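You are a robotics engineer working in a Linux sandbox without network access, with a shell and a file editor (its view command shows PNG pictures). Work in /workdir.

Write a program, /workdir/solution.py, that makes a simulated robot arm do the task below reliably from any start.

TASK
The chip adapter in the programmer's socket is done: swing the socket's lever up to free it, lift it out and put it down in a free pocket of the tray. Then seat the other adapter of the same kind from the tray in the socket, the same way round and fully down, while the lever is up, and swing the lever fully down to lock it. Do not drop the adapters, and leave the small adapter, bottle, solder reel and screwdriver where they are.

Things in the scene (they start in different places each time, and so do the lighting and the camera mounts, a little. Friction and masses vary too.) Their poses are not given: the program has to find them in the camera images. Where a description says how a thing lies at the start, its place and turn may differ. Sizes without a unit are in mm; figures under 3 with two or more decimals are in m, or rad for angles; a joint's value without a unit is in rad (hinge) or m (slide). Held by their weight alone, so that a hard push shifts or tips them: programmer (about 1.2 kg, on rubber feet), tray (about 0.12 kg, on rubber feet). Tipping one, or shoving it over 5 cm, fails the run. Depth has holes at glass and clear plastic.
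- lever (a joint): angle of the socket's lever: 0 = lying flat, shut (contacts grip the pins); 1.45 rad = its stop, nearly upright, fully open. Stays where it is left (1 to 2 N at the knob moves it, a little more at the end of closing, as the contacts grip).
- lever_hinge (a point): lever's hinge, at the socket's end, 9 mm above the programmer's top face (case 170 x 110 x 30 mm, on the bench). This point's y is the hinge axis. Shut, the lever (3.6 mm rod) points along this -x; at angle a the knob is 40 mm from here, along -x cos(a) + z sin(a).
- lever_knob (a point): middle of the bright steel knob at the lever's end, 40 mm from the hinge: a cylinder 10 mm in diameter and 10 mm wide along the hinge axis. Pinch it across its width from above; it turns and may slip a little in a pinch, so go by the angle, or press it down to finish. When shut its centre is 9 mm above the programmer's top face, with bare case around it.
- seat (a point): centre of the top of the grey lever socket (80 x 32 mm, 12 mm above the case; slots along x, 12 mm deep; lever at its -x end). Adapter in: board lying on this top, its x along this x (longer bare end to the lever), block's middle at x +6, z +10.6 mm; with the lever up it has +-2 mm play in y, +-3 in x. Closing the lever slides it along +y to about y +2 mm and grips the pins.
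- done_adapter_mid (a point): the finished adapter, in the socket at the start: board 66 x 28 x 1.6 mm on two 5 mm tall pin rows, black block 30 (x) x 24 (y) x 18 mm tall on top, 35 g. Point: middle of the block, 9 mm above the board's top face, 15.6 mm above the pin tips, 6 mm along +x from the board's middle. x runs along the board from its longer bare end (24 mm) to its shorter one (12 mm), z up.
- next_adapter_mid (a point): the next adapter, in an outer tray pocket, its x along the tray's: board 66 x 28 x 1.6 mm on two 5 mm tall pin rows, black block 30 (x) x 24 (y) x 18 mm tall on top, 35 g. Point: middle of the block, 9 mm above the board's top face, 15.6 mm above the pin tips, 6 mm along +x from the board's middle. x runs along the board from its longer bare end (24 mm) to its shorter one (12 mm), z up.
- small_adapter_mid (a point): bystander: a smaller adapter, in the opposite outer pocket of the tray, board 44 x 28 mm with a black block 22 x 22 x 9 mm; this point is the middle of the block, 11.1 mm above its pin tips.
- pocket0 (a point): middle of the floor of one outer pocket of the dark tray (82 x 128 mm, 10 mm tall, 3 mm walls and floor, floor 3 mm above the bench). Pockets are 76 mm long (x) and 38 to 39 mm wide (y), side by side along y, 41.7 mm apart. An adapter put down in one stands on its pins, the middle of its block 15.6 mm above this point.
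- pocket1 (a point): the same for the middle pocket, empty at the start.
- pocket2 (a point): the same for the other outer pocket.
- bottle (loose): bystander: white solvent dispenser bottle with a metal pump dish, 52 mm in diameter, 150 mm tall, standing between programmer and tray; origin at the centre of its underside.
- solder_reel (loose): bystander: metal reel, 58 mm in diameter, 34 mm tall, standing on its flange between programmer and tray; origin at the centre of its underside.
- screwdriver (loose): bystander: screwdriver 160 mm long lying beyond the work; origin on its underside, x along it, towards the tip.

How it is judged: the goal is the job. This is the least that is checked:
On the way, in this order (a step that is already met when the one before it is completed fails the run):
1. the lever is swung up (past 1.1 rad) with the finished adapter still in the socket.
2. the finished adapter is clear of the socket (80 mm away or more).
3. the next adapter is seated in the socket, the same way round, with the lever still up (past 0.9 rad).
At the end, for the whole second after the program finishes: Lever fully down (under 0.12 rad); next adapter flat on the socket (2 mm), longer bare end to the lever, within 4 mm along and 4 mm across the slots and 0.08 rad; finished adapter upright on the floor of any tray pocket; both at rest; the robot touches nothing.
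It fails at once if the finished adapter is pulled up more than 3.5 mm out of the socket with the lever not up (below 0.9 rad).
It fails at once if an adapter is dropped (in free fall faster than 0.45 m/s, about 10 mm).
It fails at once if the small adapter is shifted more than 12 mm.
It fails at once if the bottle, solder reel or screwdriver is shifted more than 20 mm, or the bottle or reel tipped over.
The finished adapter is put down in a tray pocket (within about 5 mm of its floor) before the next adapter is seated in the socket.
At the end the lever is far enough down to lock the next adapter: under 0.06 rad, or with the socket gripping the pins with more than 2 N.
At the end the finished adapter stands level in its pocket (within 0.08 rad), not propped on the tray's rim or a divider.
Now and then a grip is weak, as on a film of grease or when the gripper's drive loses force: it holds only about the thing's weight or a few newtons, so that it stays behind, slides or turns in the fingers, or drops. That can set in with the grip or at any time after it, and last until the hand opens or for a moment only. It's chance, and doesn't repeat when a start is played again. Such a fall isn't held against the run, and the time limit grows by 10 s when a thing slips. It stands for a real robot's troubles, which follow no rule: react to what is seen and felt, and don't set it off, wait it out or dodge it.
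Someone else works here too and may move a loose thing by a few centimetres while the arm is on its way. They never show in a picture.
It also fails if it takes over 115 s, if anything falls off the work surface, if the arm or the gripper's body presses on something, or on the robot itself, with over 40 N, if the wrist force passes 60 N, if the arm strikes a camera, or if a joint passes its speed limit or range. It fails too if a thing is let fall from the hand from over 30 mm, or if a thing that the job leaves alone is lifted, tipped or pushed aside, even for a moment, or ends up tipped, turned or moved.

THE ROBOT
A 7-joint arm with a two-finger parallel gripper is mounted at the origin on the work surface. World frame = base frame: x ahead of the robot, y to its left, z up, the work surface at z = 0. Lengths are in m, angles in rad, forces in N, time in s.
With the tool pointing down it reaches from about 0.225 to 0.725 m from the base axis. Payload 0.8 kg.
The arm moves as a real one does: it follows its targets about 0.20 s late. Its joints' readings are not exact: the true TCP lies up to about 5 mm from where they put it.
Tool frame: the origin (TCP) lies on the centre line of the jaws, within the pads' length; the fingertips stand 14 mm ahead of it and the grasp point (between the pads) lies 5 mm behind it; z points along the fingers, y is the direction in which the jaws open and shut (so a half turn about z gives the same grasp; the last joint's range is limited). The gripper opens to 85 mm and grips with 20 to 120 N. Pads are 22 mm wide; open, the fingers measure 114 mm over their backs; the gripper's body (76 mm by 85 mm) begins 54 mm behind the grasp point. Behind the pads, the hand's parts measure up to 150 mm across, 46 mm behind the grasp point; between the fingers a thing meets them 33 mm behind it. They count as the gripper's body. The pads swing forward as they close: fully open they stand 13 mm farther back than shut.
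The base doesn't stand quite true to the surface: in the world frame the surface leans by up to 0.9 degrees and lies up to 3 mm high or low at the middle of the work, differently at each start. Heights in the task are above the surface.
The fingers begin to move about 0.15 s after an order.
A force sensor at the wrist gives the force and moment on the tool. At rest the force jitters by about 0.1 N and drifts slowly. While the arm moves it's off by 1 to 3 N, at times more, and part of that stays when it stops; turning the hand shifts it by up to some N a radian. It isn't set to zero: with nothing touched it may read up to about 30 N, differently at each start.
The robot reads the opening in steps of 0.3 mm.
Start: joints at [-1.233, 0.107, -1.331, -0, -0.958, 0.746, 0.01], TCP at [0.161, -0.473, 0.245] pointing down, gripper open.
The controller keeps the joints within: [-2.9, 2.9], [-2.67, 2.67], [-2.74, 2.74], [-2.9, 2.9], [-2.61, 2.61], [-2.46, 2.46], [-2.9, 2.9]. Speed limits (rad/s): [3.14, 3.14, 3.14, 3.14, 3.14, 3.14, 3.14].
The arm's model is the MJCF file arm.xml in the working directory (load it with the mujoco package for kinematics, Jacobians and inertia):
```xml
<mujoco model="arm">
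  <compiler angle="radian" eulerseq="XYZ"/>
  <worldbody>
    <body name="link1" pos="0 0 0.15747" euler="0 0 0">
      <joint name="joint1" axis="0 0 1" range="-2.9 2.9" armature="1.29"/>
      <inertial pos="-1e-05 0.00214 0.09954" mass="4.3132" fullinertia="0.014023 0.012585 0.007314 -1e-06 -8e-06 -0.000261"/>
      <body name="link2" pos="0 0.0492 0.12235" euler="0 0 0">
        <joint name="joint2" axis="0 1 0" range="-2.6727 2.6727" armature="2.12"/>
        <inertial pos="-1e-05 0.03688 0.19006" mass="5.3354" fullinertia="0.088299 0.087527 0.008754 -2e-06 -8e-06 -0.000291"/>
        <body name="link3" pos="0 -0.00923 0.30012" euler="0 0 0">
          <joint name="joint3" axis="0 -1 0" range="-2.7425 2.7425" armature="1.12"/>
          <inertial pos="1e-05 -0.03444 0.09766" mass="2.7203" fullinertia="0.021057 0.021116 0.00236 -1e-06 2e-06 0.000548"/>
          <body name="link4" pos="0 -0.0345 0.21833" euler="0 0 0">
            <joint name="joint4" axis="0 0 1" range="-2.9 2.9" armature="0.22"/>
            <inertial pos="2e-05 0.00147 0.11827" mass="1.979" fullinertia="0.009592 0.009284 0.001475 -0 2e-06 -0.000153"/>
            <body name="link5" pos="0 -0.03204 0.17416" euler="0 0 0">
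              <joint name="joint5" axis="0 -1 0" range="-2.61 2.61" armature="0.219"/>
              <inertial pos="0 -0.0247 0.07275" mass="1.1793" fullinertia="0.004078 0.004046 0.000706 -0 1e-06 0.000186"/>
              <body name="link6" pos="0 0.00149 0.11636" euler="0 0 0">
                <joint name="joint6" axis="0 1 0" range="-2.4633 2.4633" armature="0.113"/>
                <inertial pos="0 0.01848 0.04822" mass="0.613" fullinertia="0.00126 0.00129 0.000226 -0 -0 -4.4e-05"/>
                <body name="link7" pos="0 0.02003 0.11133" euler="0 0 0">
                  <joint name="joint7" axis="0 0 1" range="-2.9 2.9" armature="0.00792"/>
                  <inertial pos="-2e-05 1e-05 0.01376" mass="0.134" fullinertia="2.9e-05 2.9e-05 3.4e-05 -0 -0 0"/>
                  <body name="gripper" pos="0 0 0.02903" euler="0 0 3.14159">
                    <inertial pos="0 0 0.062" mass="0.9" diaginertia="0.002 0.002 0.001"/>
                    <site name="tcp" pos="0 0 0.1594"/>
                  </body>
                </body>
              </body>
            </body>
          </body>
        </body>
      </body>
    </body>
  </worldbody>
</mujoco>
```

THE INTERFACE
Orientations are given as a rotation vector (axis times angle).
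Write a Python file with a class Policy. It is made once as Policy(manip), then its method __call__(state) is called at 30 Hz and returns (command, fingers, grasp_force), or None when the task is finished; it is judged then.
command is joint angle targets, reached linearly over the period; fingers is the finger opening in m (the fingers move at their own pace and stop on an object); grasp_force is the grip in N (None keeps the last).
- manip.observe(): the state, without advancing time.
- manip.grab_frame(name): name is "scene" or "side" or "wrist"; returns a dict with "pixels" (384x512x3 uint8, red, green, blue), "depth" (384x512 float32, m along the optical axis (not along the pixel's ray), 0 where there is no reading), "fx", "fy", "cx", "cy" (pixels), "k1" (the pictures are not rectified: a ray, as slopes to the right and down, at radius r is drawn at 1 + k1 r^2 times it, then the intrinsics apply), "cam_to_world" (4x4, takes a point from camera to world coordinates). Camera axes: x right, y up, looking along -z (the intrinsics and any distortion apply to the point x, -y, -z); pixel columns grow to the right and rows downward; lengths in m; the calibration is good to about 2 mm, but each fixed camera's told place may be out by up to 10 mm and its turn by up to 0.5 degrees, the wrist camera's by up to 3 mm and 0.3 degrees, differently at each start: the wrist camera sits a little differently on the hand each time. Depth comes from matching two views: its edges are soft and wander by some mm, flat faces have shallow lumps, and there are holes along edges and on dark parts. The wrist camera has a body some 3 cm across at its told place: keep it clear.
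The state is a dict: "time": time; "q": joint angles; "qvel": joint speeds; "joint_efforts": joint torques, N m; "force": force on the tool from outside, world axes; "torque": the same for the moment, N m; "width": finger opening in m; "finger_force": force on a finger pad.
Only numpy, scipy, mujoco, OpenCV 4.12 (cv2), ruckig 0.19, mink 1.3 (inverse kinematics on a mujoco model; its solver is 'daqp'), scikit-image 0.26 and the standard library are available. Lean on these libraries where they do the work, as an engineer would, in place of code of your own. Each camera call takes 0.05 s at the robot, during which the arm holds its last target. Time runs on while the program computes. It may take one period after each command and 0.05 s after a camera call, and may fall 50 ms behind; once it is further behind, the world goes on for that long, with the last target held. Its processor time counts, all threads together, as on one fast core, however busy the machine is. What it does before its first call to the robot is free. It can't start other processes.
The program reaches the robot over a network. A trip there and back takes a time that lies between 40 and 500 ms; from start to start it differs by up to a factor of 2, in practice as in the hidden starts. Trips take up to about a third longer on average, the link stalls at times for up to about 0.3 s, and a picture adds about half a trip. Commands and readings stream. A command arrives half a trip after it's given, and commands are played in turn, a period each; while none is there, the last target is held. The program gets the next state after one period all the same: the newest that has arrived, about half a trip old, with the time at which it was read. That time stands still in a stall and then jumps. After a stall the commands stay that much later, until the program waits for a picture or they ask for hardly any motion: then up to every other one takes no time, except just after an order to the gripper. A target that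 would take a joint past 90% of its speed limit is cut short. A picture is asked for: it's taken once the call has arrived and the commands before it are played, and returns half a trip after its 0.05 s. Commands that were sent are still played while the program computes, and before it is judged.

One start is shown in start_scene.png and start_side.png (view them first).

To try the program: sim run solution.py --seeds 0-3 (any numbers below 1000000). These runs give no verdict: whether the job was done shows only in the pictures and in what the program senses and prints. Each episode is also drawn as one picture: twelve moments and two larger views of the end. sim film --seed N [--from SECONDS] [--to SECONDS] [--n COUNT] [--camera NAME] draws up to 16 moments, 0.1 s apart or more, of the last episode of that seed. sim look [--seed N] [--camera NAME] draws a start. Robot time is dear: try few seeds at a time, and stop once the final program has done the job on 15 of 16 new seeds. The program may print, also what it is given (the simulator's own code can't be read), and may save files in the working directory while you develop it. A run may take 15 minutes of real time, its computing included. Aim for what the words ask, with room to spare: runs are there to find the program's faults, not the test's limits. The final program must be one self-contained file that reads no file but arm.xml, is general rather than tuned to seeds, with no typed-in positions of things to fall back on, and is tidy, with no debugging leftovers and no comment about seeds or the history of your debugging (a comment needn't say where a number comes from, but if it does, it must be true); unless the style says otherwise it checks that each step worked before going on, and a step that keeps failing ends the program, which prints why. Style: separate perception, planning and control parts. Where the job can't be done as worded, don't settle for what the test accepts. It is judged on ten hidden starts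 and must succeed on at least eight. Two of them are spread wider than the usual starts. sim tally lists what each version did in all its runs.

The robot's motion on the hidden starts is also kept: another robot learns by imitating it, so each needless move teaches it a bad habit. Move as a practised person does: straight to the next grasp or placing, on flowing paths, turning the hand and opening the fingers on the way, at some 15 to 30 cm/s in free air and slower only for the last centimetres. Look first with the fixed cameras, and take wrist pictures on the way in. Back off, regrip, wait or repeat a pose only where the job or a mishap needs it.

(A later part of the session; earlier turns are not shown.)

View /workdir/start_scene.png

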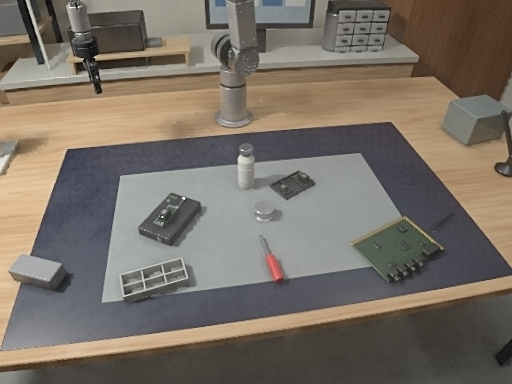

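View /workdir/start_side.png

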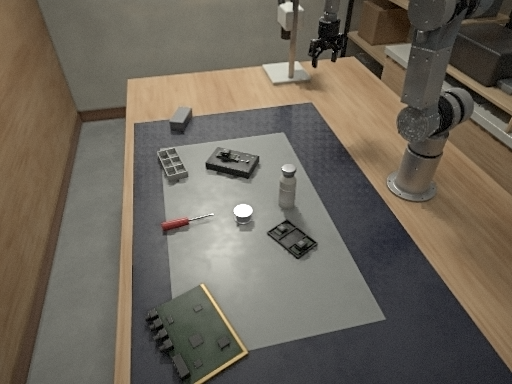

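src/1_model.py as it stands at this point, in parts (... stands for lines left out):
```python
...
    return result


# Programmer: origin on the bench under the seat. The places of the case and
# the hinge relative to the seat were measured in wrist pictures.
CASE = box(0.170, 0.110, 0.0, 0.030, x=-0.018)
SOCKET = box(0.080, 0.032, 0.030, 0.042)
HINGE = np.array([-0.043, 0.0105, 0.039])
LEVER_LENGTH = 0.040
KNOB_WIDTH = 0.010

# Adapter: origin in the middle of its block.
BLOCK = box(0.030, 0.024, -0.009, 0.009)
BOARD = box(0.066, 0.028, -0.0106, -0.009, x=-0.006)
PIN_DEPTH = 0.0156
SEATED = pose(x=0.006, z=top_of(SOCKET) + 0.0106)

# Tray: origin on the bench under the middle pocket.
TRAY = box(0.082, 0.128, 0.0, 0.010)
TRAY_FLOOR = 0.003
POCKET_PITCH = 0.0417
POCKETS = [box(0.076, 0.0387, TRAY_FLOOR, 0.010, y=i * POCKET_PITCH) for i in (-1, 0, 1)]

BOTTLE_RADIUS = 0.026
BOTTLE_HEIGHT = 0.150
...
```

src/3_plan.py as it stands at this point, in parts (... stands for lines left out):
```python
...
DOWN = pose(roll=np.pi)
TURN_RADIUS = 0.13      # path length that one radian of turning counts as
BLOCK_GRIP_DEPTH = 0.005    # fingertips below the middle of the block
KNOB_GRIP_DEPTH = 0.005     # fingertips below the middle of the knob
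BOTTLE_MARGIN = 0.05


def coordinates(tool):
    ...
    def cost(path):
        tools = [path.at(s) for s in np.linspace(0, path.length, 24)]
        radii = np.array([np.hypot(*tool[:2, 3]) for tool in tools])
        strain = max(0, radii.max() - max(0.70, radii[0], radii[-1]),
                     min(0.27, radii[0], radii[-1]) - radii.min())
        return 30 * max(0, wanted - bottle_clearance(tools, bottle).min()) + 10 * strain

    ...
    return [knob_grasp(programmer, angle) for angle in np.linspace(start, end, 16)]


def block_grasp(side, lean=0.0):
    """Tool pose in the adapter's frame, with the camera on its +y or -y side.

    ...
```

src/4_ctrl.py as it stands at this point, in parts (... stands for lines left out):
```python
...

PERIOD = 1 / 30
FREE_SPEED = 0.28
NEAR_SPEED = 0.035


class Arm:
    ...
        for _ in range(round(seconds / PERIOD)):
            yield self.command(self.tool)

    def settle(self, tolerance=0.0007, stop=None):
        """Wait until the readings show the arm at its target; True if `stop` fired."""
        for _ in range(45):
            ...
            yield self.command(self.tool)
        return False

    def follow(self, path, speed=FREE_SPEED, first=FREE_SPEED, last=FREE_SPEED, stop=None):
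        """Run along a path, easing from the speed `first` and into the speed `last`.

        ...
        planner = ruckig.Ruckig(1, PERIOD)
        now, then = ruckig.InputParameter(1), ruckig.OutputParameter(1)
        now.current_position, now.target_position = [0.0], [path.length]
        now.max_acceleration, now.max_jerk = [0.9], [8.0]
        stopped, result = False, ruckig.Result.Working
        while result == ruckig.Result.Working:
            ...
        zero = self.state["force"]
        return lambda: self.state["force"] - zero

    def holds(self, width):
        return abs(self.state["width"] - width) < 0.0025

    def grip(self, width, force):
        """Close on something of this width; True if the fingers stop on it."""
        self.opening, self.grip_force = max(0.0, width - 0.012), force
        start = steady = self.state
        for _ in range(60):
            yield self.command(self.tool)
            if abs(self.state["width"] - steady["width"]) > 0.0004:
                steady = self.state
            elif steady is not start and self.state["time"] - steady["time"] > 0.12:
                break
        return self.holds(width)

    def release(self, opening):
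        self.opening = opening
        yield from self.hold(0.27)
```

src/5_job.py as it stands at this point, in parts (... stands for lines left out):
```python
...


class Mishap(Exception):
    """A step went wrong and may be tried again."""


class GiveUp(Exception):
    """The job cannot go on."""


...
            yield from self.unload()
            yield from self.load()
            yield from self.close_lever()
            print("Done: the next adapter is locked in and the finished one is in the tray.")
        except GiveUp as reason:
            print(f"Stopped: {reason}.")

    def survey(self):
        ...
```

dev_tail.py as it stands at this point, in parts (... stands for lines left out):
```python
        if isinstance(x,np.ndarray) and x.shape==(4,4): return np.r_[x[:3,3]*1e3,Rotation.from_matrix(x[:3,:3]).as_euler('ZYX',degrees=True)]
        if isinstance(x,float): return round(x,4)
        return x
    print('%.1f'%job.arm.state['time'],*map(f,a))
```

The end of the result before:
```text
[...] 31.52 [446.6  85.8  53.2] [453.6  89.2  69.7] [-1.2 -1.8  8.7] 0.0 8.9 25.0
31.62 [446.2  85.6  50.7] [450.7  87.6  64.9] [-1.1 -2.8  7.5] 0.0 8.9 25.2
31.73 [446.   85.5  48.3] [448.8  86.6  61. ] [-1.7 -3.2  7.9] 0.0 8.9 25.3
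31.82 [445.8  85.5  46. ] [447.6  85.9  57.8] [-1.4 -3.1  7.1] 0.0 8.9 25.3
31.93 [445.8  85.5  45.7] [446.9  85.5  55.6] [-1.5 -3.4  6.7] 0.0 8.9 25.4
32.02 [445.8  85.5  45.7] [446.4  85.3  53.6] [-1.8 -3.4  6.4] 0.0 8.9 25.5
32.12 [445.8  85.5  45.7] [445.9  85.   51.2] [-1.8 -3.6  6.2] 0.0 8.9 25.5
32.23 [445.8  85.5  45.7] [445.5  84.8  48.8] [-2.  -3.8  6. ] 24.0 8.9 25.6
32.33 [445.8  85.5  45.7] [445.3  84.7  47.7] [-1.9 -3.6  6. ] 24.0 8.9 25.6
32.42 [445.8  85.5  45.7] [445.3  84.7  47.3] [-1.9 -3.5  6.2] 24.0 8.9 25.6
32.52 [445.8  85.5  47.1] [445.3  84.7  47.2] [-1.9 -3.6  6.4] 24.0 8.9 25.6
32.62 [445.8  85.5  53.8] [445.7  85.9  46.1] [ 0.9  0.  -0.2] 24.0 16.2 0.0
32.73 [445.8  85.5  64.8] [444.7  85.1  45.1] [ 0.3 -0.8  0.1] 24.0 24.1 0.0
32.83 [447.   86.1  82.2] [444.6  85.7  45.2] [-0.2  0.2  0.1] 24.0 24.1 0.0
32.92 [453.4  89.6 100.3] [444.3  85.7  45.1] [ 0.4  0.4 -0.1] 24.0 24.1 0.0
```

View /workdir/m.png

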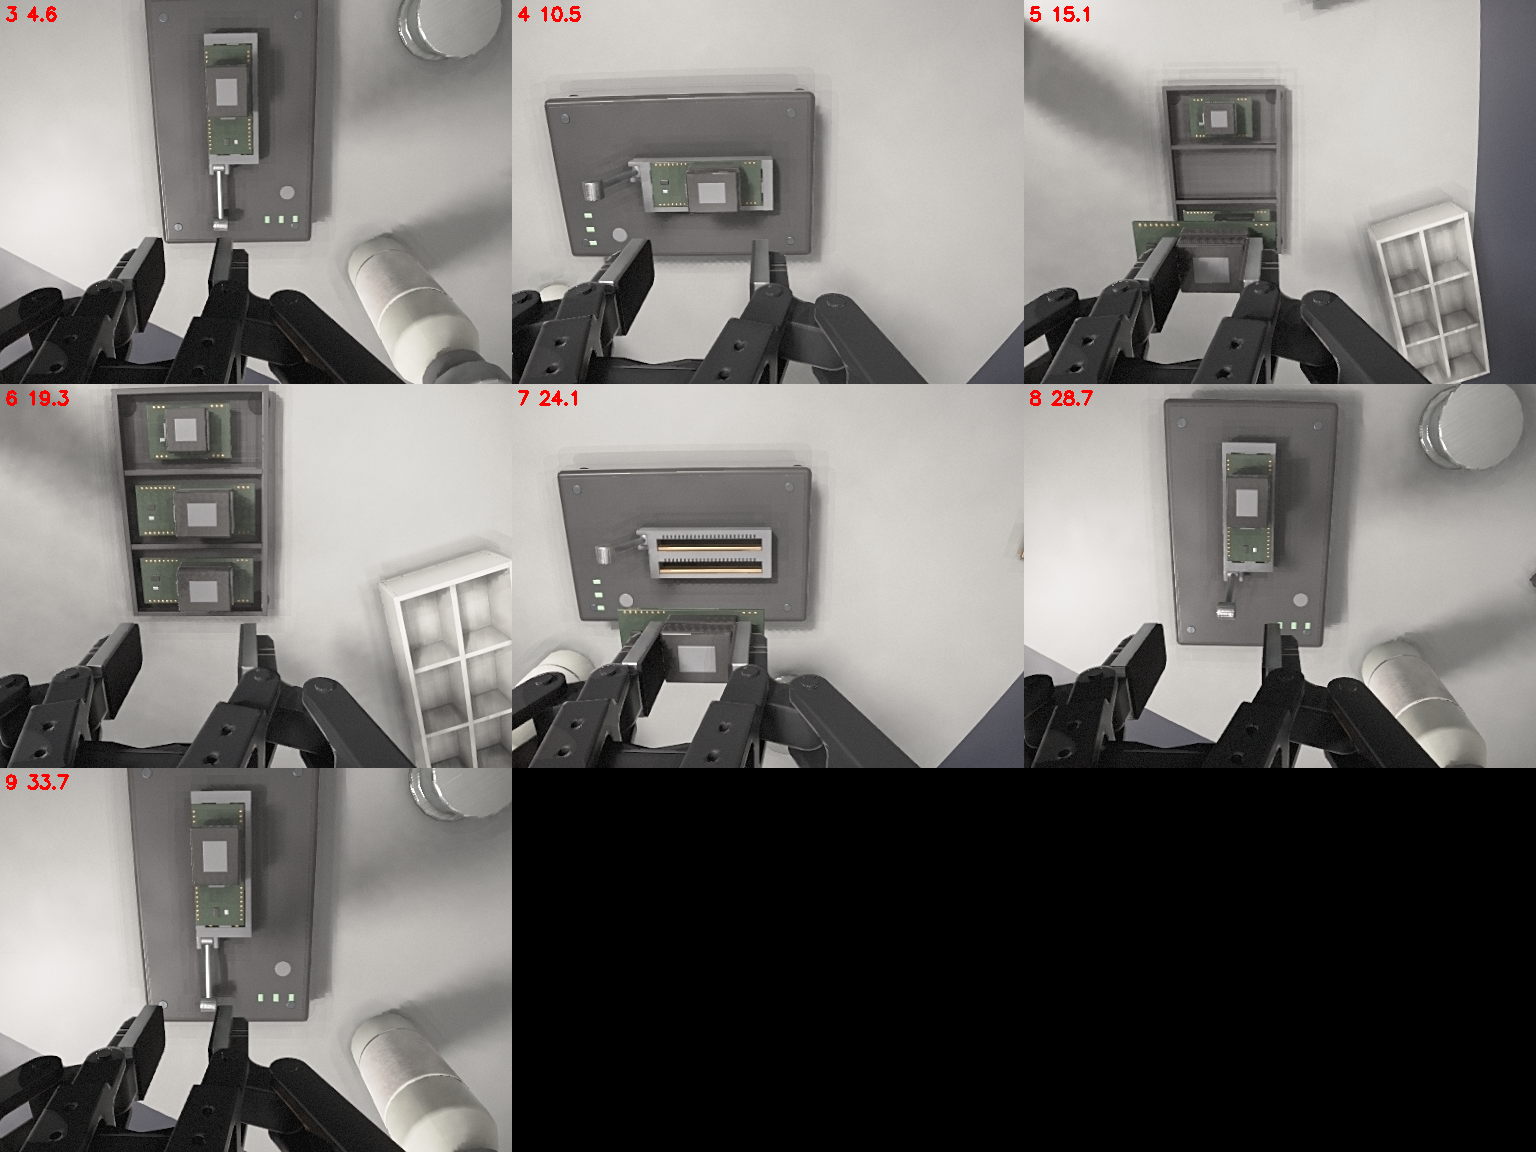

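```bash
cd /workdir; python - <<'E'
s=open('src/1_model.py').read()
s=s.replace('''# Programmer: origin on the bench under the seat. The places of the case and
# the hinge relative to the seat were measured in wrist pictures.
CASE = box(0.170, 0.110, 0.0, 0.030, x=-0.018)''','''# Programmer: origin on the bench under the seat. The places of the case and
# the hinge relative to the seat were measured in wrist pictures, in which
# the case's rounded edges make it 1 mm smaller than its stated size.
CASE = box(0.169, 0.109, 0.0, 0.030, x=-0.018)''')
s=s.replace('''KNOB_WIDTH = 0.010
''','''KNOB_WIDTH = 0.010
LEVER = box(0.050, 0.012, -0.005, 0.005, x=-0.020)      # from the hinge
''')
s=s.replace('''PIN_DEPTH = 0.0156
''','''PIN_DEPTH = 0.0156
PIN_ROWS = [box(0.061, 0.0025, -PIN_DEPTH, -0.0106, x=-0.006, y=y) for y in (-0.0076, 0.0076)]
ADAPTER = [BLOCK, BOARD, *PIN_ROWS]
''')
s=s.replace('''POCKETS = [box(0.076, 0.0387, TRAY_FLOOR, 0.010, y=i * POCKET_PITCH) for i in (-1, 0, 1)]
''','''TRAY_PARTS = [box(0.082, 0.128, 0.0, TRAY_FLOOR),
              *(box(0.003, 0.128, 0.0, 0.010, x=x) for x in (-0.0395, 0.0395)),
              *(box(0.082, 0.003, 0.0, 0.010, y=i * POCKET_PITCH) for i in (-1.5, -0.5, 0.5, 1.5))]
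SMALL_ADAPTER_ROOM = box(0.054, 0.034, -PIN_DEPTH, 0.0, x=-0.006)       # from in_pocket()
''')
open('src/1_model.py','w').write(s)

s=open('src/2_perc.py').read()
s=s.replace('''class Cameras:''','''@lru_cache(maxsize=None)
def adapter_surface():
    """Evenly spread points on the adapter's faces, and their normals."""
    points, normals = [], []
    for centre, half in ADAPTER:
        counts = np.maximum(np.round(half / 0.001), 1)
        for normal in np.vstack([np.eye(3), -np.eye(3)]):
            axes = [[n] if n else (2 * np.arange(c) + 1) / c - 1 for n, c in zip(normal, counts)]
            face = centre + half * np.stack(np.meshgrid(*axes), axis=-1).reshape(-1, 3)
            points.extend(face)
            normals.extend([normal] * len(face))
    return np.array(points), np.array(normals)


def adapter_presence(view, adapter):
    """Near 1 if an adapter's faces show at this pose, near 0 if one sees through them."""
    points, normals = adapter_surface()
    to_eye = to_local(adapter, view.camera[:3, 3]) - points
    facing = np.maximum((normals * to_eye).sum(axis=1), 0)
    placed = to_world(relative(view.bench, adapter), points)
    seen = view.sample(np.where(view.valid, view.height, np.nan), placed[None])[0]
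    error = seen - placed[:, 2]
    agree = facing[np.abs(error) < 0.003].sum()
    conflict = facing[(error < -0.006) | (placed[:, 2] < -0.002)].sum()
    return agree / (agree + 1.5 * conflict + 1e-9)


def fit_adapter(view, points):
    """The adapter pose, any way up, that best explains some points, and its quality."""
    points = points[::len(points) // 250 + 1]
    centre = points.mean(axis=0)
    axis = np.linalg.svd(points[:, :2] - centre[:2], full_matrices=False)[2][0]

    def misfit(state, start):
        return distance_to(ADAPTER, to_local(start @ pose(*state), points))

    candidates = []
    for turn, roll in np.pi / 2 * np.array(list(np.ndindex(4, 4))):
        start = pose(*centre - (0, 0, 0.008), np.arctan2(axis[1], axis[0]) + turn, 0, roll)
        start = start @ pose(x=0.005)
        state = np.zeros(6)
        for scale in (0.003, 0.001):
            state = least_squares(misfit, state, args=(start,), loss="cauchy", f_scale=scale,
                                  x_scale=[0.003] * 3 + [0.15] * 3, ftol=1e-3, max_nfev=15).x
        found = start @ pose(*state)
        error = np.abs(misfit(state, start))
        support = np.exp(-(error / 0.002) ** 2).sum() * adapter_presence(view, found)
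        candidates.append((support, found, support / max(1, (error < 0.010).sum())))
    return max(candidates, key=lambda candidate: candidate[0])[1:]


def locate_loose_adapter(view, known):
    """Pose of an adapter lying anywhere among the `known` (pose, boxes), or None."""
    mask = view.solid & (view.height > 0.003) & (view.height < 0.09)
    world = to_world(view.bench, view.points[mask])
    gaps = [distance_to(boxes, to_local(T, world)) for T, boxes in known]
    mask[mask] = np.min(gaps, axis=0) > 0.0025
    mask = grow(~grow(~mask, 1), 1)
    count, labels = cv2.connectedComponents(grow(mask, 4).astype(np.uint8))
    best, best_quality = None, 0.55
    for label in range(1, count):
        blob = mask & (labels == label)
        area = ((view.cloud[blob][:, 2] / view.lens[0]) ** 2).sum()
        if 0.0005 < area < 0.006:
            found, quality = fit_adapter(view, to_world(view.bench, view.points[blob]))
            dbg(None, 'blob', found, float(area * 1e3), float(quality))
            if quality > best_quality:
                best, best_quality = found, quality
    return best


def raised_points(view, low, cell):
    """World points on whatever stands higher than `low`, one for each cell."""
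    points = view.points[view.solid & (view.height > low) & (view.height < 0.11)]
    keys = np.floor(points / cell).astype(np.int64) @ [1 << 24, 1 << 12, 1]
    return to_world(view.bench, points[np.unique(keys, return_index=True)[1]])


def pocket_is_taken(view, tray, index):
    x, y, z = view.points_in(tray @ pose(y=index * POCKET_PITCH))[view.solid].T
    return ((np.abs(x) < 0.03) & (np.abs(y) < 0.012) & (np.abs(z - 0.023) < 0.009)).sum() > 150


def free_spots(view, adapter):
    """Poses on the bare bench with room for this adapter, the nearest first."""
    own = np.zeros_like(view.valid)
    if relative(view.bench, adapter)[2, 3] < 0.0145:
        own = grow(distance_to(ADAPTER, view.points_in(adapter)) < 0.003, 4)
    bare = (view.valid & (view.height < 0.002)) | own
    origin = pose(*to_local(view.bench, adapter[:3, 3])[:2], yaw=yaw_of(adapter))
    cells = np.dstack([*np.mgrid[-40:41, -40:41] * 0.005, np.zeros((81, 81))])
    clear = view.sample(bare, to_world(origin, cells)) > 0.5
    roomy = cv2.erode(clear.astype(np.uint8), np.ones((21, 11), np.uint8), borderValue=0) > 0
    spots = sorted(cells[::4, ::4][roomy[::4, ::4]], key=np.linalg.norm)
    return [view.bench @ origin @ pose(*spot) for spot in spots]


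class Cameras:''')
open('src/2_perc.py','w').write(s)

s=open('src/3_plan.py').read()
s=s.replace("KNOB_GRIP_DEPTH = 0.005 ","KNOB_GRIP_DEPTH = 0.004 ")
s=s[:s.index('def block_grasp')]+'''def lookout(spot, yaw, height, bottle):
    """A tool pose, clear of the bottle, from which the wrist camera sees a spot."""
    tool = backed_off(pose(*spot[:2], height, yaw) @ DOWN, 0.0, aside=0.04)
    radius = np.hypot(*tool[:2, 3])
    tool[:2, 3] *= np.clip(radius, *REACH) / radius
    while bottle_clearance([tool], bottle)[0] < 0.03:
        tool = backed_off(tool, 0.01)
    return tool


Grasp = namedtuple("Grasp", "offset width")     # offset: the tool in the adapter's frame


def block_grasp(side, lean=0.0):
    """Grasp with the camera on the adapter's +y or -y side.

    The block is held by its ends: there the fingers have the bare board below
    them and stay out of the narrow gaps to the neighbouring pockets.
    """
    width = 2 * BLOCK.half[0]
    corner = BLOCK_GRIP_DEPTH * np.cos(lean) + PAD_WIDTH / 2 * abs(np.sin(lean))
    return Grasp(pose(z=corner - BLOCK_GRIP_DEPTH, roll=lean)
                 @ pose(z=fingertip_reach(width) - BLOCK_GRIP_DEPTH, yaw=side * np.pi / 2)
                 @ DOWN, width)


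def board_grasp(side, lean):
    """Grasp by the ends of the board, for an adapter that lies on its back."""
    width = 2 * BOARD.half[0]
    return Grasp(pose(*BOARD.centre, roll=lean)
                 @ pose(z=fingertip_reach(width) - BLOCK_GRIP_DEPTH, yaw=side * np.pi / 2)
                 @ DOWN, width)


def awkwardness(tool, goals, bottle):
    """Cost of visiting some tool poses: turning, a twisted wrist, a near bottle."""
    vectors = np.array([coordinates(T) for T in [tool, *goals]])
    yaws = vectors[:, 3] / TURN_RADIUS
    twist = np.abs(yaws - np.arctan2(vectors[:, 1], vectors[:, 0]))[1:].max()
    return (np.abs(np.diff(yaws)).sum() + 60 * max(0, twist - 2.7)
            + 200 * max(0, 0.03 - bottle_clearance(goals, bottle).min()))


def crowding(tool, width, obstacles):
    """Number of obstacle points that the opened hand would touch."""
    opening = width + FINGER_ROOM
    fingers = [box(PAD_WIDTH, 0.0145, -0.030, fingertip_reach(width), y=y)
               for y in (opening / 2 + 0.007, -opening / 2 - 0.007)]
    return int((distance_to(fingers + HAND[1:], to_local(tool, obstacles)) < 0.001).sum())


def plan_carry(adapter, places, tool, bottle, obstacles=np.empty((0, 3))):
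    """The handiest grasp for taking an adapter to some places."""
    return min((block_grasp(side) for side in (1, -1)), key=lambda grasp: (
        awkwardness(tool, [T @ grasp.offset for T in [adapter, *places]], bottle)
        + crowding(adapter @ grasp.offset, grasp.width, obstacles)))


def plan_righting(adapter, spots, tool, bottle, obstacles):
    """Grasp and resting pose that roll a fallen adapter towards upright, or None."""
    roll = Rotation.from_matrix(adapter[:3, :3]).as_euler("ZYX")[2]
    on_back = abs(roll) > 2.1
    new_roll = np.sign(roll) * 1.68 if on_back else 0.0
    rest = pose(z=0.013 if on_back else PIN_DEPTH, roll=new_roll)
    places = [spot @ rest for spot in spots if REACH[0] < np.hypot(*spot[:2, 3]) < REACH[1]]
    plans = []
    for side in (1, -1):
        for bias in (-0.2, 0.0, 0.2):
            grasp = (board_grasp if on_back else block_grasp)(side, bias - (roll + new_roll) / 2)
            start = adapter @ grasp.offset
            pick_cost = crowding(start, grasp.width, obstacles) + 3 * abs(bias)
            for place in places[:40:2]:
                end = place @ grasp.offset
                plans.append((pick_cost + crowding(end, grasp.width, obstacles)
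                              + awkwardness(tool, [start, end], bottle)
                              + 10 * np.linalg.norm((place - adapter)[:3, 3]), grasp, place))
    return min(plans, key=lambda plan: plan[0])[1:] if plans else None


'''
s=s.replace('''BOTTLE_MARGIN = 0.05
''','''FINGER_ROOM = 0.014         # opening beyond the width of a thing
BOTTLE_MARGIN = 0.05
REACH = (0.27, 0.70)
''').replace("max(0.70, radii","max(REACH[1], radii").replace("min(0.27, radii","min(REACH[0], radii")
open('src/3_plan.py','w').write(s)

s=open('src/4_ctrl.py').read()
s=s[:s.index('    def holds')]+'''    def holds(self, width):
        return abs(self.state["width"] - width) < 0.003

    def squeezes(self):
        return self.state["finger_force"] > 0.4 * self.grip_force

    def close(self, width, force):
        """Order the fingers shut on something of this width."""
        yield from self.hold(0.1)
        self.opening, self.grip_force = max(0.0, width - 0.012), force
        yield self.command(self.tool)

    def await_fingers(self, opening):
        """Wait until the fingers have left an opening and come to rest."""
        steady = self.state
        for _ in range(60):
            if abs(self.state["width"] - steady["width"]) > 0.0004:
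                steady = self.state
            elif (abs(steady["width"] - opening) > 0.002
                  and self.state["time"] - steady["time"] > 0.09):
                break
            yield self.command(self.tool)

    def release(self, opening):
        self.opening = opening
        yield from self.hold(0.27)

    def descend(self, goal):
        """Come in to a pose along the fingers; True if they met something first."""
        force = self.force_gauge()
        gap = min(0.07, self.tool[2, 3] - goal[2, 3])
        return (yield from self.move(backed_off(goal, 0.8 * gap), goal, speed=0.16,
                                     last=NEAR_SPEED, stop=lambda: force()[2] > BUMP_FORCE))

    def touch_down(self, goal):
        """Lower a load until it bears; returns the height above `goal`, or None if it doesn't."""
        force = self.force_gauge()

        def bears():
            return force()[2] > TOUCH_FORCE

        touched = ((yield from self.descend(pose(z=-0.0005) @ goal))
                   or (yield from self.move(pose(z=-0.003) @ goal, speed=0.002, stop=bears)))
        height = self.measured_tool()[2, 3]
        return height - goal[2, 3] if touched else None


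'''
s=s.replace('''NEAR_SPEED = 0.035
''','''NEAR_SPEED = 0.025
TOUCH_FORCE = 3.0
BUMP_FORCE = 8.0
''').replace("[0.9], [8.0]","[0.7], [5.0]")
a=s.index('    def settle');b=s.index('    def follow')
s=s[:a]+s[b:]
open('src/4_ctrl.py','w').write(s)
E
cat > src/5_job.py <<'E'
# --------------------------------------------------------------------------
# The job
# --------------------------------------------------------------------------

TRIES = 5
LEVER_UP = 1.2          # least angle that is taken as open
LEVER_DOWN = 0.045      # greatest angle that is taken as locked
SWING_UP_TO = 1.43      # the arm yields, so that the lever stops short of these
SWING_DOWN_TO = -0.11
PINCH_FORCE = 20.0
GRIP_FORCE = 30.0
HOVER = 0.062           # above a grasp or a place, where the wrist camera looks


class Mishap(Exception):
    """A step went wrong and may be tried again."""


class GiveUp(Exception):
    """The job cannot go on."""


def required(value, name):
    if value is None:
        raise GiveUp(f"cannot find {name}")
    return value


class Job:
    """The steps of the swap, and what is known of the scene."""

    def __init__(self, manip, arm):
        self.manip, self.arm, self.cameras = manip, arm, Cameras(manip)
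        self.view = None            # the latest wrist view
        self.programmer = self.tray = self.bottle = self.clutter = None
        self.lever = 0.0
        self.free_pocket = 0
        self.next_pocket = None
        self.finished = None        # the finished adapter, once it is in the tray

    def run(self):
        try:
            self.survey()
            yield from self.open_lever()
            yield from self.unload()
            yield from self.load()
            yield from self.close_lever()
            print("Done: the next adapter is locked in and the finished one is in the tray.")
        except GiveUp as reason:
            print(f"Stopped: {reason}.")

    # Looking

    def survey(self):
        views = [self.cameras.fixed(name, self.arm.tool) for name in ("scene", "side")]
        self.arm.state = self.manip.observe()
        self.cameras.calibrate(self.arm.measured_tool(), self.arm.state["width"])
        self.programmer = required(survey_programmer(views), "the programmer")
        self.tray = required(survey_tray(views, self.programmer), "the tray")
        between = (self.programmer[:3, 3] + self.tray[:3, 3]) / 2
        sightings = [locate_bottle(view, between, 0.28) for view in views]
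        sightings = [foot for foot in sightings if foot is not None]
        self.bottle = np.mean(required(sightings or None, "the bottle"), axis=0) * (1, 1, 0)
        self.clutter = np.concatenate([raised_points(view, 0.012, 0.01) - (0, 0, view.bench[2, 3])
                                       for view in views])
        dbg(self, 'survey', self.programmer, self.tray, self.bottle * 1e3, (self.cameras.mount - self.cameras.told_mount)[:3, 3] * 1e3)

    def track_bottle(self, view):
        foot = locate_bottle(view, self.bottle, 0.06)
        if foot is not None:
            dbg(self, 'bottle moved', (foot - self.bottle) * 1e3) if np.linalg.norm((foot - self.bottle)[:2]) > 0.012 else 0
            self.bottle = foot * (1, 1, 0)
        self.arm.state = self.manip.observe()

    def look(self):
        yield from self.arm.hold(0.13)
        self.view = self.cameras.wrist()
        self.track_bottle(self.view)

    def see(self, locate, guess, name):
        for _ in range(TRIES):
            yield from self.look()
            found = locate(self.view, guess)
            if found is not None:
                return found
        raise GiveUp(f"the wrist camera cannot find {name}")

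    def see_programmer(self):
        self.programmer = yield from self.see(locate_programmer, self.programmer, "the programmer")
        self.lever = measure_lever(self.view, self.programmer)
        dbg(self, 'programmer', self.programmer, self.lever)

    def see_tray(self):
        self.tray = yield from self.see(locate_tray, self.tray, "the tray")
        dbg(self, 'tray', self.tray)

    def resting_at(self, place, play):
        """The adapter in the latest view if it stands level and fully down at a place."""
        adapter = locate_standing_adapter(self.view, place, np.add(play, 0.004))
        if adapter is None:
            return None
        offset = relative(place, adapter)
        dbg(self, 'resting', offset)
        rests = np.all(np.abs(offset[:3, 3]) < (*play, 0.0016)) and tilt_of(offset) < 0.06
        return adapter if rests else None

    def adapter_in_socket(self):
        return self.resting_at(self.programmer @ SEATED, (0.0045, 0.0035))

    def adapter_in_pocket(self, index):
        """The block lies off a pocket's middle towards the adapter's +x, which gives its turn."""
        middle = self.tray @ in_pocket(index) @ pose(x=BOARD.centre[0])
        adapter = self.resting_at(middle, (0.013, 0.007))
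        if adapter is not None and relative(middle, adapter)[0, 3] < 0:
            return adapter @ pose(yaw=np.pi)
        return adapter

    def known_things(self):
        bottle = box(2.4 * BOTTLE_RADIUS, 2.4 * BOTTLE_RADIUS, 0.0, BOTTLE_HEIGHT)
        things = [(self.programmer, [CASE, SOCKET]), (self.tray, TRAY_PARTS),
                  (self.programmer @ pose(*HINGE, pitch=self.lever or 0.0), [LEVER]),
                  (pose(*self.bottle), [bottle])]
        if self.next_pocket:
            things.append((self.tray @ in_pocket(-self.next_pocket), [SMALL_ADAPTER_ROOM]))
        if self.finished is not None:
            things.append((self.finished, ADAPTER))
        else:
            waiting = [self.adapter_in_pocket(index) for index in (-1, 1)]
            things += [(adapter, ADAPTER) for adapter in waiting if adapter is not None]
        return things

    def search(self, spot):
        """Find the adapter that went astray near a spot, looking ever more widely."""
        yaw = yaw_of(self.arm.tool)
        self.arm.opening = 2 * BLOCK.half[0] + FINGER_ROOM
        for centre, height in ((spot, 0.15), (spot - 0.05 * self.arm.tool[:3, 0], 0.24),
                               (self.tray[:3, 3], 0.2), (self.programmer[:3, 3], 0.2)):
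            yield from self.travel(lookout(centre, yaw, height, self.bottle))
            yield from self.look()
            self.programmer = self.refreshed(locate_programmer, self.programmer, centre)
            self.tray = self.refreshed(locate_tray, self.tray, centre)
            adapter = locate_loose_adapter(self.view, self.known_things())
            if adapter is not None:
                return adapter
        raise GiveUp("cannot find the adapter that went astray")

    def refreshed(self, locate, thing, centre):
        in_sight = np.linalg.norm(thing[:2, 3] - centre[:2]) < 0.10
        found = locate(self.view, thing) if in_sight else None
        return thing if found is None else found

    def obstacles_round(self, adapter):
        near = raised_points(self.view, 0.004, 0.005)
        near = near[distance_to(ADAPTER, to_local(adapter, near)) > 0.004]
        distance = np.linalg.norm(self.clutter - adapter[:3, 3], axis=1)
        return np.concatenate([near, self.clutter[(distance > 0.09) & (distance < 0.3)]])

    # Moving

    def travel(self, goal, **options):
        """Rise clear of the work, if need be, and go round the bottle to a pose."""
        tool = self.arm.tool
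        by_lever = np.linalg.norm((tool - self.programmer)[:2, 3]) < 0.11
        clear = self.programmer[2, 3] + 0.125 if by_lever else self.tray[2, 3] + 0.095
        if np.linalg.norm((tool - goal)[:2, 3]) < 0.1:
            clear = min(clear, goal[2, 3])
        leave = [tool, at_height(tool, clear)] if tool[2, 3] < clear - 0.01 else [tool]
        options.setdefault("first", 0.06)
        return (yield from self.arm.follow(route(leave, [goal], self.bottle), **options))

    # The lever

    def over_knob(self, angle):
        return at_height(backed_off(knob_grasp(self.programmer, angle), 0, -0.01 * np.cos(angle)),
                         self.programmer[2, 3] + 0.135)

    def see_lever(self, angle):
        """Go above the knob, which is at about this angle, and measure the lever."""
        yield from self.travel(self.over_knob(angle))
        yield from self.see_programmer()
        if self.lever is None:
            yield from self.travel(backed_off(self.over_knob(0.0), 0.0, aside=0.02))
            yield from self.see_programmer()
        required(self.lever, "the lever's knob")

    def swing_lever(self, end):
        """Pinch the knob and lead it round the hinge. The caller checks the result."""
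        arm, start = self.arm, max(0.0, self.lever - 0.01)
        opening = arm.opening = KNOB_WIDTH + FINGER_ROOM
        if (yield from arm.descend(knob_grasp(self.programmer, start))):
            return
        force = arm.force_gauge()
        yield from arm.close(KNOB_WIDTH, PINCH_FORCE)
        yield from arm.await_fingers(opening)
        dbg(self, 'pinch', arm.state['width'], arm.state['finger_force'], force())
        if arm.holds(KNOB_WIDTH):
            yield from arm.follow(
                Path(lever_swing(self.programmer, start, end)), speed=0.06, last=NEAR_SPEED,
                stop=lambda: not arm.holds(KNOB_WIDTH) or np.linalg.norm(force()) > 25)
            yield from arm.hold(0.3)
            dbg(self, 'swung', arm.state['width'], arm.state['finger_force'], force())
        yield from arm.release(opening)

    def press_lever(self):
        """Finish a nearly shut lever with the closed fingertips."""
        self.arm.opening = 0.0
        on_top = backed_off(knob_grasp(self.programmer, 0.0), KNOB_GRIP_DEPTH + KNOB_WIDTH / 2)
        yield from self.arm.descend(backed_off(on_top, -0.002))
        yield from self.arm.hold(0.4)

    def open_lever(self):
        self.arm.opening = KNOB_WIDTH + FINGER_ROOM
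        yield from self.see_lever(0.0)
        for _ in range(TRIES):
            yield from self.swing_lever(SWING_UP_TO)
            seat = self.programmer @ SEATED
            grasp = plan_carry(seat, self.tray_places(), self.arm.tool, self.bottle)
            self.arm.opening = grasp.width + FINGER_ROOM
            yield from self.travel(backed_off(seat @ grasp.offset, HOVER, aside=0.01))
            yield from self.see_programmer()
            if self.lever is not None and self.lever > LEVER_UP:
                return
            print("The lever is not up yet.")
            yield from self.see_lever(self.lever or 0.0)
        raise GiveUp("the lever does not come up")

    def close_lever(self):
        if self.lever is None:
            yield from self.see_lever(0.0)
        for _ in range(TRIES):
            if self.lever > 0.3:
                yield from self.swing_lever(SWING_DOWN_TO)
            else:
                yield from self.press_lever()
            yield from self.see_lever(0.0)
            if self.lever < LEVER_DOWN:
                required(self.adapter_in_socket(), "the next adapter flat in the locked socket")
                return
            print("The lever is not fully down yet.")
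        raise GiveUp("the lever does not go fully down")

    # The adapters

    def pick(self, adapter, grasp):
        arm = self.arm
        opening = arm.opening = grasp.width + FINGER_ROOM
        goal = adapter @ grasp.offset
        if np.linalg.norm(np.delete(coordinates(goal) - coordinates(arm.tool), 2)) > 0.06:
            yield from self.travel(pose(z=0.03) @ backed_off(goal, 0.05))
        if (yield from arm.descend(goal)):
            raise Mishap("the fingers met something on the way to the adapter")
        for _ in range(TRIES):
            yield from arm.close(grasp.width, GRIP_FORCE)
            self.track_bottle(self.cameras.fixed("scene", arm.tool))
            yield from arm.await_fingers(opening)
            dbg(self, 'grip', arm.state['width'], arm.state['finger_force'])
            caught = arm.holds(grasp.width)
            if caught and arm.squeezes():
                return
            yield from arm.release(opening)
            if not caught:
                break
            print("The grip is weak: gripping again.")
            yield from arm.await_fingers(arm.state["width"])
        raise Mishap("the fingers did not get hold of the adapter")

    def carry(self, goal, grasp):
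        """Travel with an adapter in the hand, noting where it was last held."""
        def lost():
            if self.arm.holds(grasp.width):
                self.last_held = self.arm.measured_tool()[:3, 3]
                return False
            return True

        if (yield from self.travel(goal, first=NEAR_SPEED, stop=lost)):
            raise Mishap("the adapter slipped out of the fingers")

    def put(self, grasp, place, see_place):
        """Carry the held adapter to a place and let go once it bears there."""
        arm = self.arm
        held = np.linalg.inv(grasp.offset)
        for _ in range(TRIES):
            yield from self.carry(backed_off(place @ grasp.offset, HOVER, aside=0.012), grasp)
            place = yield from see_place()
            held = self.in_hand(grasp, held)
            dbg(self, 'held', grasp.offset @ held)
            height = yield from arm.touch_down(place @ np.linalg.inv(held))
            dbg(self, 'touch', height, relative(place, arm.measured_tool() @ held))
            self.last_held = place[:3, 3]
            if height is None or abs(height) > 0.0018:
                yield from arm.move(at_height(arm.tool, arm.measured_tool()[2, 3]))
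                yield from self.look()
                held = self.in_hand(grasp, held)
                height = relative(place, self.view.tool @ held)[2, 3]
                dbg(self, 'seen down', relative(place, self.view.tool @ held))
            if height < 0.0018:
                yield from arm.release(grasp.width + FINGER_ROOM)
                return
            print("The adapter did not go fully down.")
        raise GiveUp("the adapter does not go down into its place")

    def in_hand(self, grasp, expected):
        if not self.arm.holds(grasp.width):
            raise Mishap("the adapter slipped out of the fingers")
        held = locate_held_adapter(self.view, expected)
        dbg(self, 'NO HELD FIT') if held is None else 0
        return expected if held is None else held

    def right(self, adapter, obstacles):
        """Set a fallen adapter on the bare bench, rolled towards upright."""
        spots = free_spots(self.view, adapter)
        grasp, place = required(plan_righting(adapter, spots, self.arm.tool, self.bottle, obstacles),
                                "room to stand the fallen adapter up")
        dbg(self, 'right', grasp.offset, place, len(spots), crowding(adapter @ grasp.offset, grasp.width, obstacles), crowding(place @ grasp.offset, grasp.width, obstacles))
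        yield from self.pick(adapter, grasp)
        goal = place @ grasp.offset
        yield from self.carry(at_height(goal, self.arm.tool[2, 3] + 0.05), grasp)
        self.last_held = place[:3, 3]
        yield from self.arm.touch_down(goal)
        yield from self.arm.release(grasp.width + FINGER_ROOM)

    def transfer(self, adapter, origin, places, see_place, move_on, arrived):
        """Bring an adapter from about `origin` to its place, whatever befalls it.

        `places` gives the poses that the grasp must suit, its own place first;
        `see_place` measures that place from above; `move_on` goes to the start
        of the next step and looks; `arrived` finds the adapter in its place.
        """
        self.last_held = origin[:3, 3]
        for _ in range(TRIES + 1):
            obstacles = np.empty((0, 3))
            if adapter is None:
                adapter = yield from self.search(self.last_held)
                obstacles = self.obstacles_round(adapter)
            self.last_held = adapter[:3, 3]
            grasp = plan_carry(adapter, places(), self.arm.tool, self.bottle, obstacles)
            try:
                if tilt_of(adapter) > 0.7:
                    yield from self.right(adapter, obstacles)
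                else:
                    if arrived() is None or abs(yaw_of(relative(places()[0], adapter))) > 1:
                        yield from self.pick(adapter, grasp)
                        yield from self.put(grasp, places()[0], see_place)
                    yield from move_on()
                    adapter = arrived()
                    if adapter is not None:
                        return adapter
                    print("The adapter does not rest in its place.")
            except Mishap as mishap:
                print(f"Mishap: {mishap}.")
                dbg(self, 'at', self.last_held * 1e3)
            adapter = None
        raise GiveUp("the adapter cannot be brought to its place")

    def tray_places(self):
        return [self.tray @ in_pocket(index) for index in (0, -1, 1)]

    def socket_places(self):
        return [self.programmer @ SEATED]

    def unload(self):
        def see_pocket():
            yield from self.see_tray()
            near = 1 if to_local(self.tray, self.view.camera[:3, 3])[1] > 0 else -1
            tall = locate_standing_adapter(self.view, self.tray @ in_pocket(near), (0.025, 0.01))
            self.next_pocket = -near if tall is None else near
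            return self.tray @ in_pocket(0)

        def go_to_next():
            waiting = self.tray @ in_pocket(self.next_pocket or 0)
            grasp = plan_carry(waiting, self.socket_places(), self.arm.tool, self.bottle)
            yield from self.travel(backed_off(waiting @ grasp.offset, HOVER, aside=0.01))
            yield from self.see_tray()

        self.finished = yield from self.transfer(
            self.adapter_in_socket(), self.programmer, self.tray_places,
            see_pocket, go_to_next, lambda: self.adapter_in_pocket(0))

    def load(self):
        def see_socket():
            yield from self.see_programmer()
            return self.programmer @ SEATED

        def go_to_lever():
            yield from self.travel(self.over_knob(self.lever or LEVER_UP))
            yield from self.see_programmer()

        waiting = (self.adapter_in_pocket(index) for index in (-1, 1))
        yield from self.transfer(
            next((adapter for adapter in waiting if adapter is not None), None), self.tray,
            self.socket_places, see_socket, go_to_lever, self.adapter_in_socket)


class Policy:
    def __init__(self, manip):
        self.arm = Arm(manip.observe())
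        self.commands = Job(manip, self.arm).run()

    def __call__(self, state):
        self.arm.state = state
        return next(self.commands, None)
E
python - <<'E'
import re
s=open('/workdir/src/2_perc.py').read()
a=s.index('def pocket_is_taken');b=s.index('def free_spots')
open('/workdir/src/2_perc.py','w').write(s[:a]+s[b:])
s=open('/workdir/src/5_job.py').read()
s=s.replace("        self.free_pocket = 0\n","        self.last_held = None       # where the adapter in work was last seen or held\n")
open('/workdir/src/5_job.py','w').write(s)
s=open('/workdir/dev_tail.py').read()
s=s.replace("'%.1f'%job.arm.state['time']","'%.1f'%job.arm.state['time'] if job else '   '")
s=s.replace("            n='data","""            w=[a[0]['time'] for a,b in zip(s.log[12:],s.log) if a[0]['finger_force']<8 and 0<a[0]['width']-max(a[2],b[2])<.0125 and a[0]['width']-a[2]>.008 and b[0]['finger_force']>8]
            if w: print('WEAK',w[0],w[-1],len(w))
            n='data""")
open('/workdir/dev_tail.py','w').write(s)
E
sh mk.sh; sim run dev.py --seeds 2-5
```

```text
seed 2: ran (38.16 s, 0.42 s of it while the program computed)
  peaks (forces smoothed over 0.04 s; joint_speed as a share of its limit): {'wrist_N': 11.6, 'joint_speed': 0.68}
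  printed:
    0.7 survey [ 564. -150.    0.  -30.    0.    0.] [558. 282.   0. -30.   0.   0.] [434.1 -10.1  -0. ] [ 2.  -0.7  0. ]
    4.3 programmer [ 552.7 -155.2   -4.2  -28.6    0.4    0.4] -0.0
    6.9 pinch 0.0089 23.4936 [-0.1 -1.1  1.1]
    8.8 swung 0.0089 20.3928 [-3.9  1.1  0.9]
    11.1 programmer [ 551.5 -152.5   -4.2  -28.6    0.3    0.4] 1.38
    11.1 resting [-0.1  2.  -0.7 -1.1  0.  -0.1]
    13.3 grip 0.0292 32.3897
    16.4 tray [548.2 278.1   0.1 -31.1   0.2   0.3]
    16.4 held [-0.  -0.6 -0.4  0.   0.   0.3]
    18.9 touch -0.0006 [ 0.2  0.3 -0.6 -0.  -0.   0. ]
    20.8 tray [548.3 278.    0.  -31.    0.2   0.3]
    20.8 resting [ 7.   0.6 -0.6  0.5  0.5 -0.9]
    20.8 resting [ 7.1  0.3 -0.5  0.4  0.3 -1.1]
    22.9 grip 0.0292 34.6416
    26.0 programmer [ 551.3 -152.4   -4.2  -28.8    0.3    0.4] 1.37
    26.0 held [ 0.  -0.4 -0.5  0.   0.   1.4]
    28.4 touch -0.0005 [ 0.4  0.2 -0.5  0.  -0.1  0. ]
    30.8 programmer [ 550.2 -153.4   -4.2  -28.8    0.4    0.4] 1.37
    30.8 resting [ 1.   0.4 -0.7  0.5 -0.3 -0. ]
    33.0 pinch 0.0089 22.7831 [-0.5 -0.6 -0.2]
    34.8 swung 0.0089 26.4877 [-3.5  1.4  6.4]
    36.7 programmer [ 551.5 -154.2   -4.2  -28.6    0.4    0.4] -0.0
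    36.7 resting [-0.6  1.5 -0.6  0.8 -0.1 -0.1]
    Done: the next adapter is locked in and the finished one is in the tray.
    data/r60057.pkl
seed 3: ran (36.19 s, 0.45 s of it while the program computed)
  peaks (forces smoothed over 0.04 s; joint_speed as a share of its limit): {'wrist_N': 10.48, 'joint_speed': 0.64}
  printed:
    0.5 survey [576. 144.   0.   0.   0.   0.] [ 534.  -192.     0.   -22.5    0.     0. ] [489.1   2.9  -0. ] [0.1 0.1 1.5]
    4.6 programmer [569.2 148.2  -5.6   5.   -0.6   0.2] 0.02
    7.1 pinch 0.0089 23.5701 [ 0.1 -1.5  0.2]
    9.0 swung 0.0089 21.9413 [-5.3 -0.2  1.3]
    11.1 programmer [567.7 149.   -5.4   5.1  -0.8   0.1] 1.37
    11.1 resting [-0.6  2.2 -0.3 -1.2  0.  -0.1]
    13.2 grip 0.0292 32.241
    16.1 tray [ 534.3 -192.    -7.1  -23.9   -0.6    0.6]
    16.1 held [ 0.   0.3 -0.   0.   0.   0.1]
    18.3 touch 0.0 [ 0.5 -0.2  0.  -0.  -0.1  0. ]
    20.0 tray [ 533.9 -191.9   -7.   -24.1   -0.6    0.6]
    20.0 resting [ 6.2 -0.6 -0.4  2.2  0.2 -0.1]
    20.0 resting [ 4.9  0.1 -0.4 -0.9 -0.2 -0.3]
    22.0 grip 0.0292 33.744
    24.8 programmer [567.7 148.9  -5.4   5.1  -0.8   0.1] 1.36
    24.8 held [ 0.   0.2 -0.   0.   0.   0.8]
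    26.9 touch 0.0003 [ 0.7  0.1  0.2  0.  -0.1  0. ]
    29.1 programmer [567.5 148.9  -5.6   4.8  -0.5   0.2] 1.35
    29.1 resting [ 1.1 -1.  -0.2  0.6  0.6  0.3]
    31.2 pinch 0.0089 23.3079 [ 0.2 -1.   0.3]
    33.0 swung 0.0089 25.9163 [-3.7 -1.2  7.5]
    34.7 programmer [567.7 148.7  -5.7   5.   -0.5   0.2] 0.02
    34.7 resting [ 0.8  2.  -0.1 -0.1  0.1  0.3]
    Done: the next adapter is locked in and the finished one is in the tray.
    data/r58419.pkl
seed 4: ran (35.49 s, 0.45 s of it while the program computed)
  peaks (forces smoothed over 0.04 s; joint_speed as a share of its limit): {'wrist_N': 9.54, 'joint_speed': 0.65}
  printed:
    0.5 survey [ 600. -288.    0.  -30.    0.    0.] [618.  138.    0.  -22.5   0.    0. ] [433.  -21.3   0. ] [-0.5  0.1 -1.4]
    3.5 programmer [ 592.2 -296.4   -0.6  -29.3    0.7   -0.4] 0.01
    6.0 pinch 0.0089 23.5594 [-0.1 -0.6  0.5]
    7.8 swung 0.0089 21.3525 [-4.   1.6  1.4]
    10.0 programmer [ 592.2 -295.8   -0.2  -29.1    0.5   -0.4] 1.33
    10.0 resting [-0.5  1.9 -0.5 -1.4 -0.2  0.7]
    12.0 grip 0.0292 33.1514
    15.0 tray [614.3 137.5  -1.5 -23.    0.4  -0.4]
    15.0 held [-0.   0.7 -0.3  0.   0.  -1.5]
    17.4 touch -0.0002 [ 0.6  0.2 -0.2 -0.  -0.1  0. ]
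    19.1 tray [614.1 137.5  -1.5 -22.5   0.5  -0.4]
    19.1 resting [ 6.5 -0.3 -0.4  1.4  0.1  0.9]
    19.1 resting [ 4.6 -0.2 -0.5 -0.7 -0.1 -0.2]
    21.1 grip 0.0292 34.8033
    23.8 programmer [ 592.  -295.5   -0.2  -28.9    0.5   -0.4] 1.35
    23.8 held [-0.   0.2 -0.1  0.   0.   0.5]
    26.2 touch -0.0002 [ 0.6 -0.  -0.2  0.  -0.1  0. ]
    28.4 programmer [ 591.2 -295.9   -0.5  -29.2    0.8   -0.3] 1.35
    28.4 resting [ 1.2 -0.2 -0.4  1.4  0.  -0.5]
    30.5 pinch 0.0089 23.2269 [-0.3  0.1 -0.3]
    32.3 swung 0.0089 25.8638 [-2.9  2.8  6.5]
    34.0 programmer [ 592.1 -296.4   -0.6  -29.1    0.7   -0.4] 0.02
    34.0 resting [-0.5  1.7 -0.4 -0.2 -0.1 -0.4]
    Done: the next adapter is locked in and the finished one is in the tray.
    data/r57512.pkl
seed 5: ran (38.45 s, 0.47 s of it while the program computed)
  peaks (forces smoothed over 0.04 s; joint_speed as a share of its limit): {'wrist_N': 10.28, 'joint_speed': 0.69}
  printed:
    0.7 survey [468. 120.   0. -15.   0.   0.] [ 558. -132.    0.  -30.    0.    0.] [481.9 -12.3   0. ] [-2.2 -0.7 -0.9]
    4.8 programmer [467.1 121.6  -1.4 -15.5   0.3   0.5] 0.02
    7.4 pinch 0.0089 23.5596 [-0.  -1.5  0.7]
    9.3 swung 0.0089 20.9412 [-4.8  0.3  2.3]
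    11.6 programmer [465.8 123.7  -1.4 -15.4   0.4   0.5] 1.38
    11.6 resting [ 0.4  2.  -0.6  0.6 -0.1  0. ]
    13.8 grip 0.0292 33.0798
    17.1 tray [ 556.1 -130.3   -4.9  -31.8    0.6    0.4]
    17.1 held [ 0.  -0.8 -0.2  0.   0.   0.3]
    19.6 touch -0.0004 [ 0.3  0.1 -0.4  0.  -0.   0. ]
    21.4 tray [ 555.6 -129.9   -4.8  -32.3    0.6    0.4]
    21.4 resting [ 7.5  0.3 -0.4  1.9  0.  -0.9]
    21.4 resting [ 5.6  0.2 -0.6 -0.8 -0.1 -0.3]
    23.5 grip 0.0292 34.3532
    26.4 programmer [466.3 123.6  -1.4 -15.5   0.4   0.5] 1.36
    26.4 held [ 0.  -0.6 -0.2  0.   0.   0.4]
    28.7 touch -0.0004 [ 0.5  0.3 -0.4  0.  -0.1  0. ]
    31.1 programmer [465.3 122.4  -1.4 -15.4   0.3   0.5] 1.36
    31.1 resting [ 1.5  0.7 -0.5 -0.9 -0.1 -0.4]
    33.3 pinch 0.0089 23.0315 [-0.1 -0.6  0.7]
    35.1 swung 0.0089 26.2094 [-4.2 -0.6  6.8]
    37.0 programmer [466.6 121.9  -1.4 -15.3   0.3   0.5] -0.0
    37.0 resting [ 0.3  1.6 -0.6  0.8  0.3  0.6]
    Done: the next adapter is locked in and the finished one is in the tray.
    data/r59201.pkl
seed 2 drawn, picture: /workdir/pics/film_17_2.png
seed 3 drawn, picture: /workdir/pics/film_17_3.png
seed 4 drawn, picture: /workdir/pics/film_17_4.png
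seed 5 drawn, picture: /workdir/pics/film_17_5.png
4 run
```

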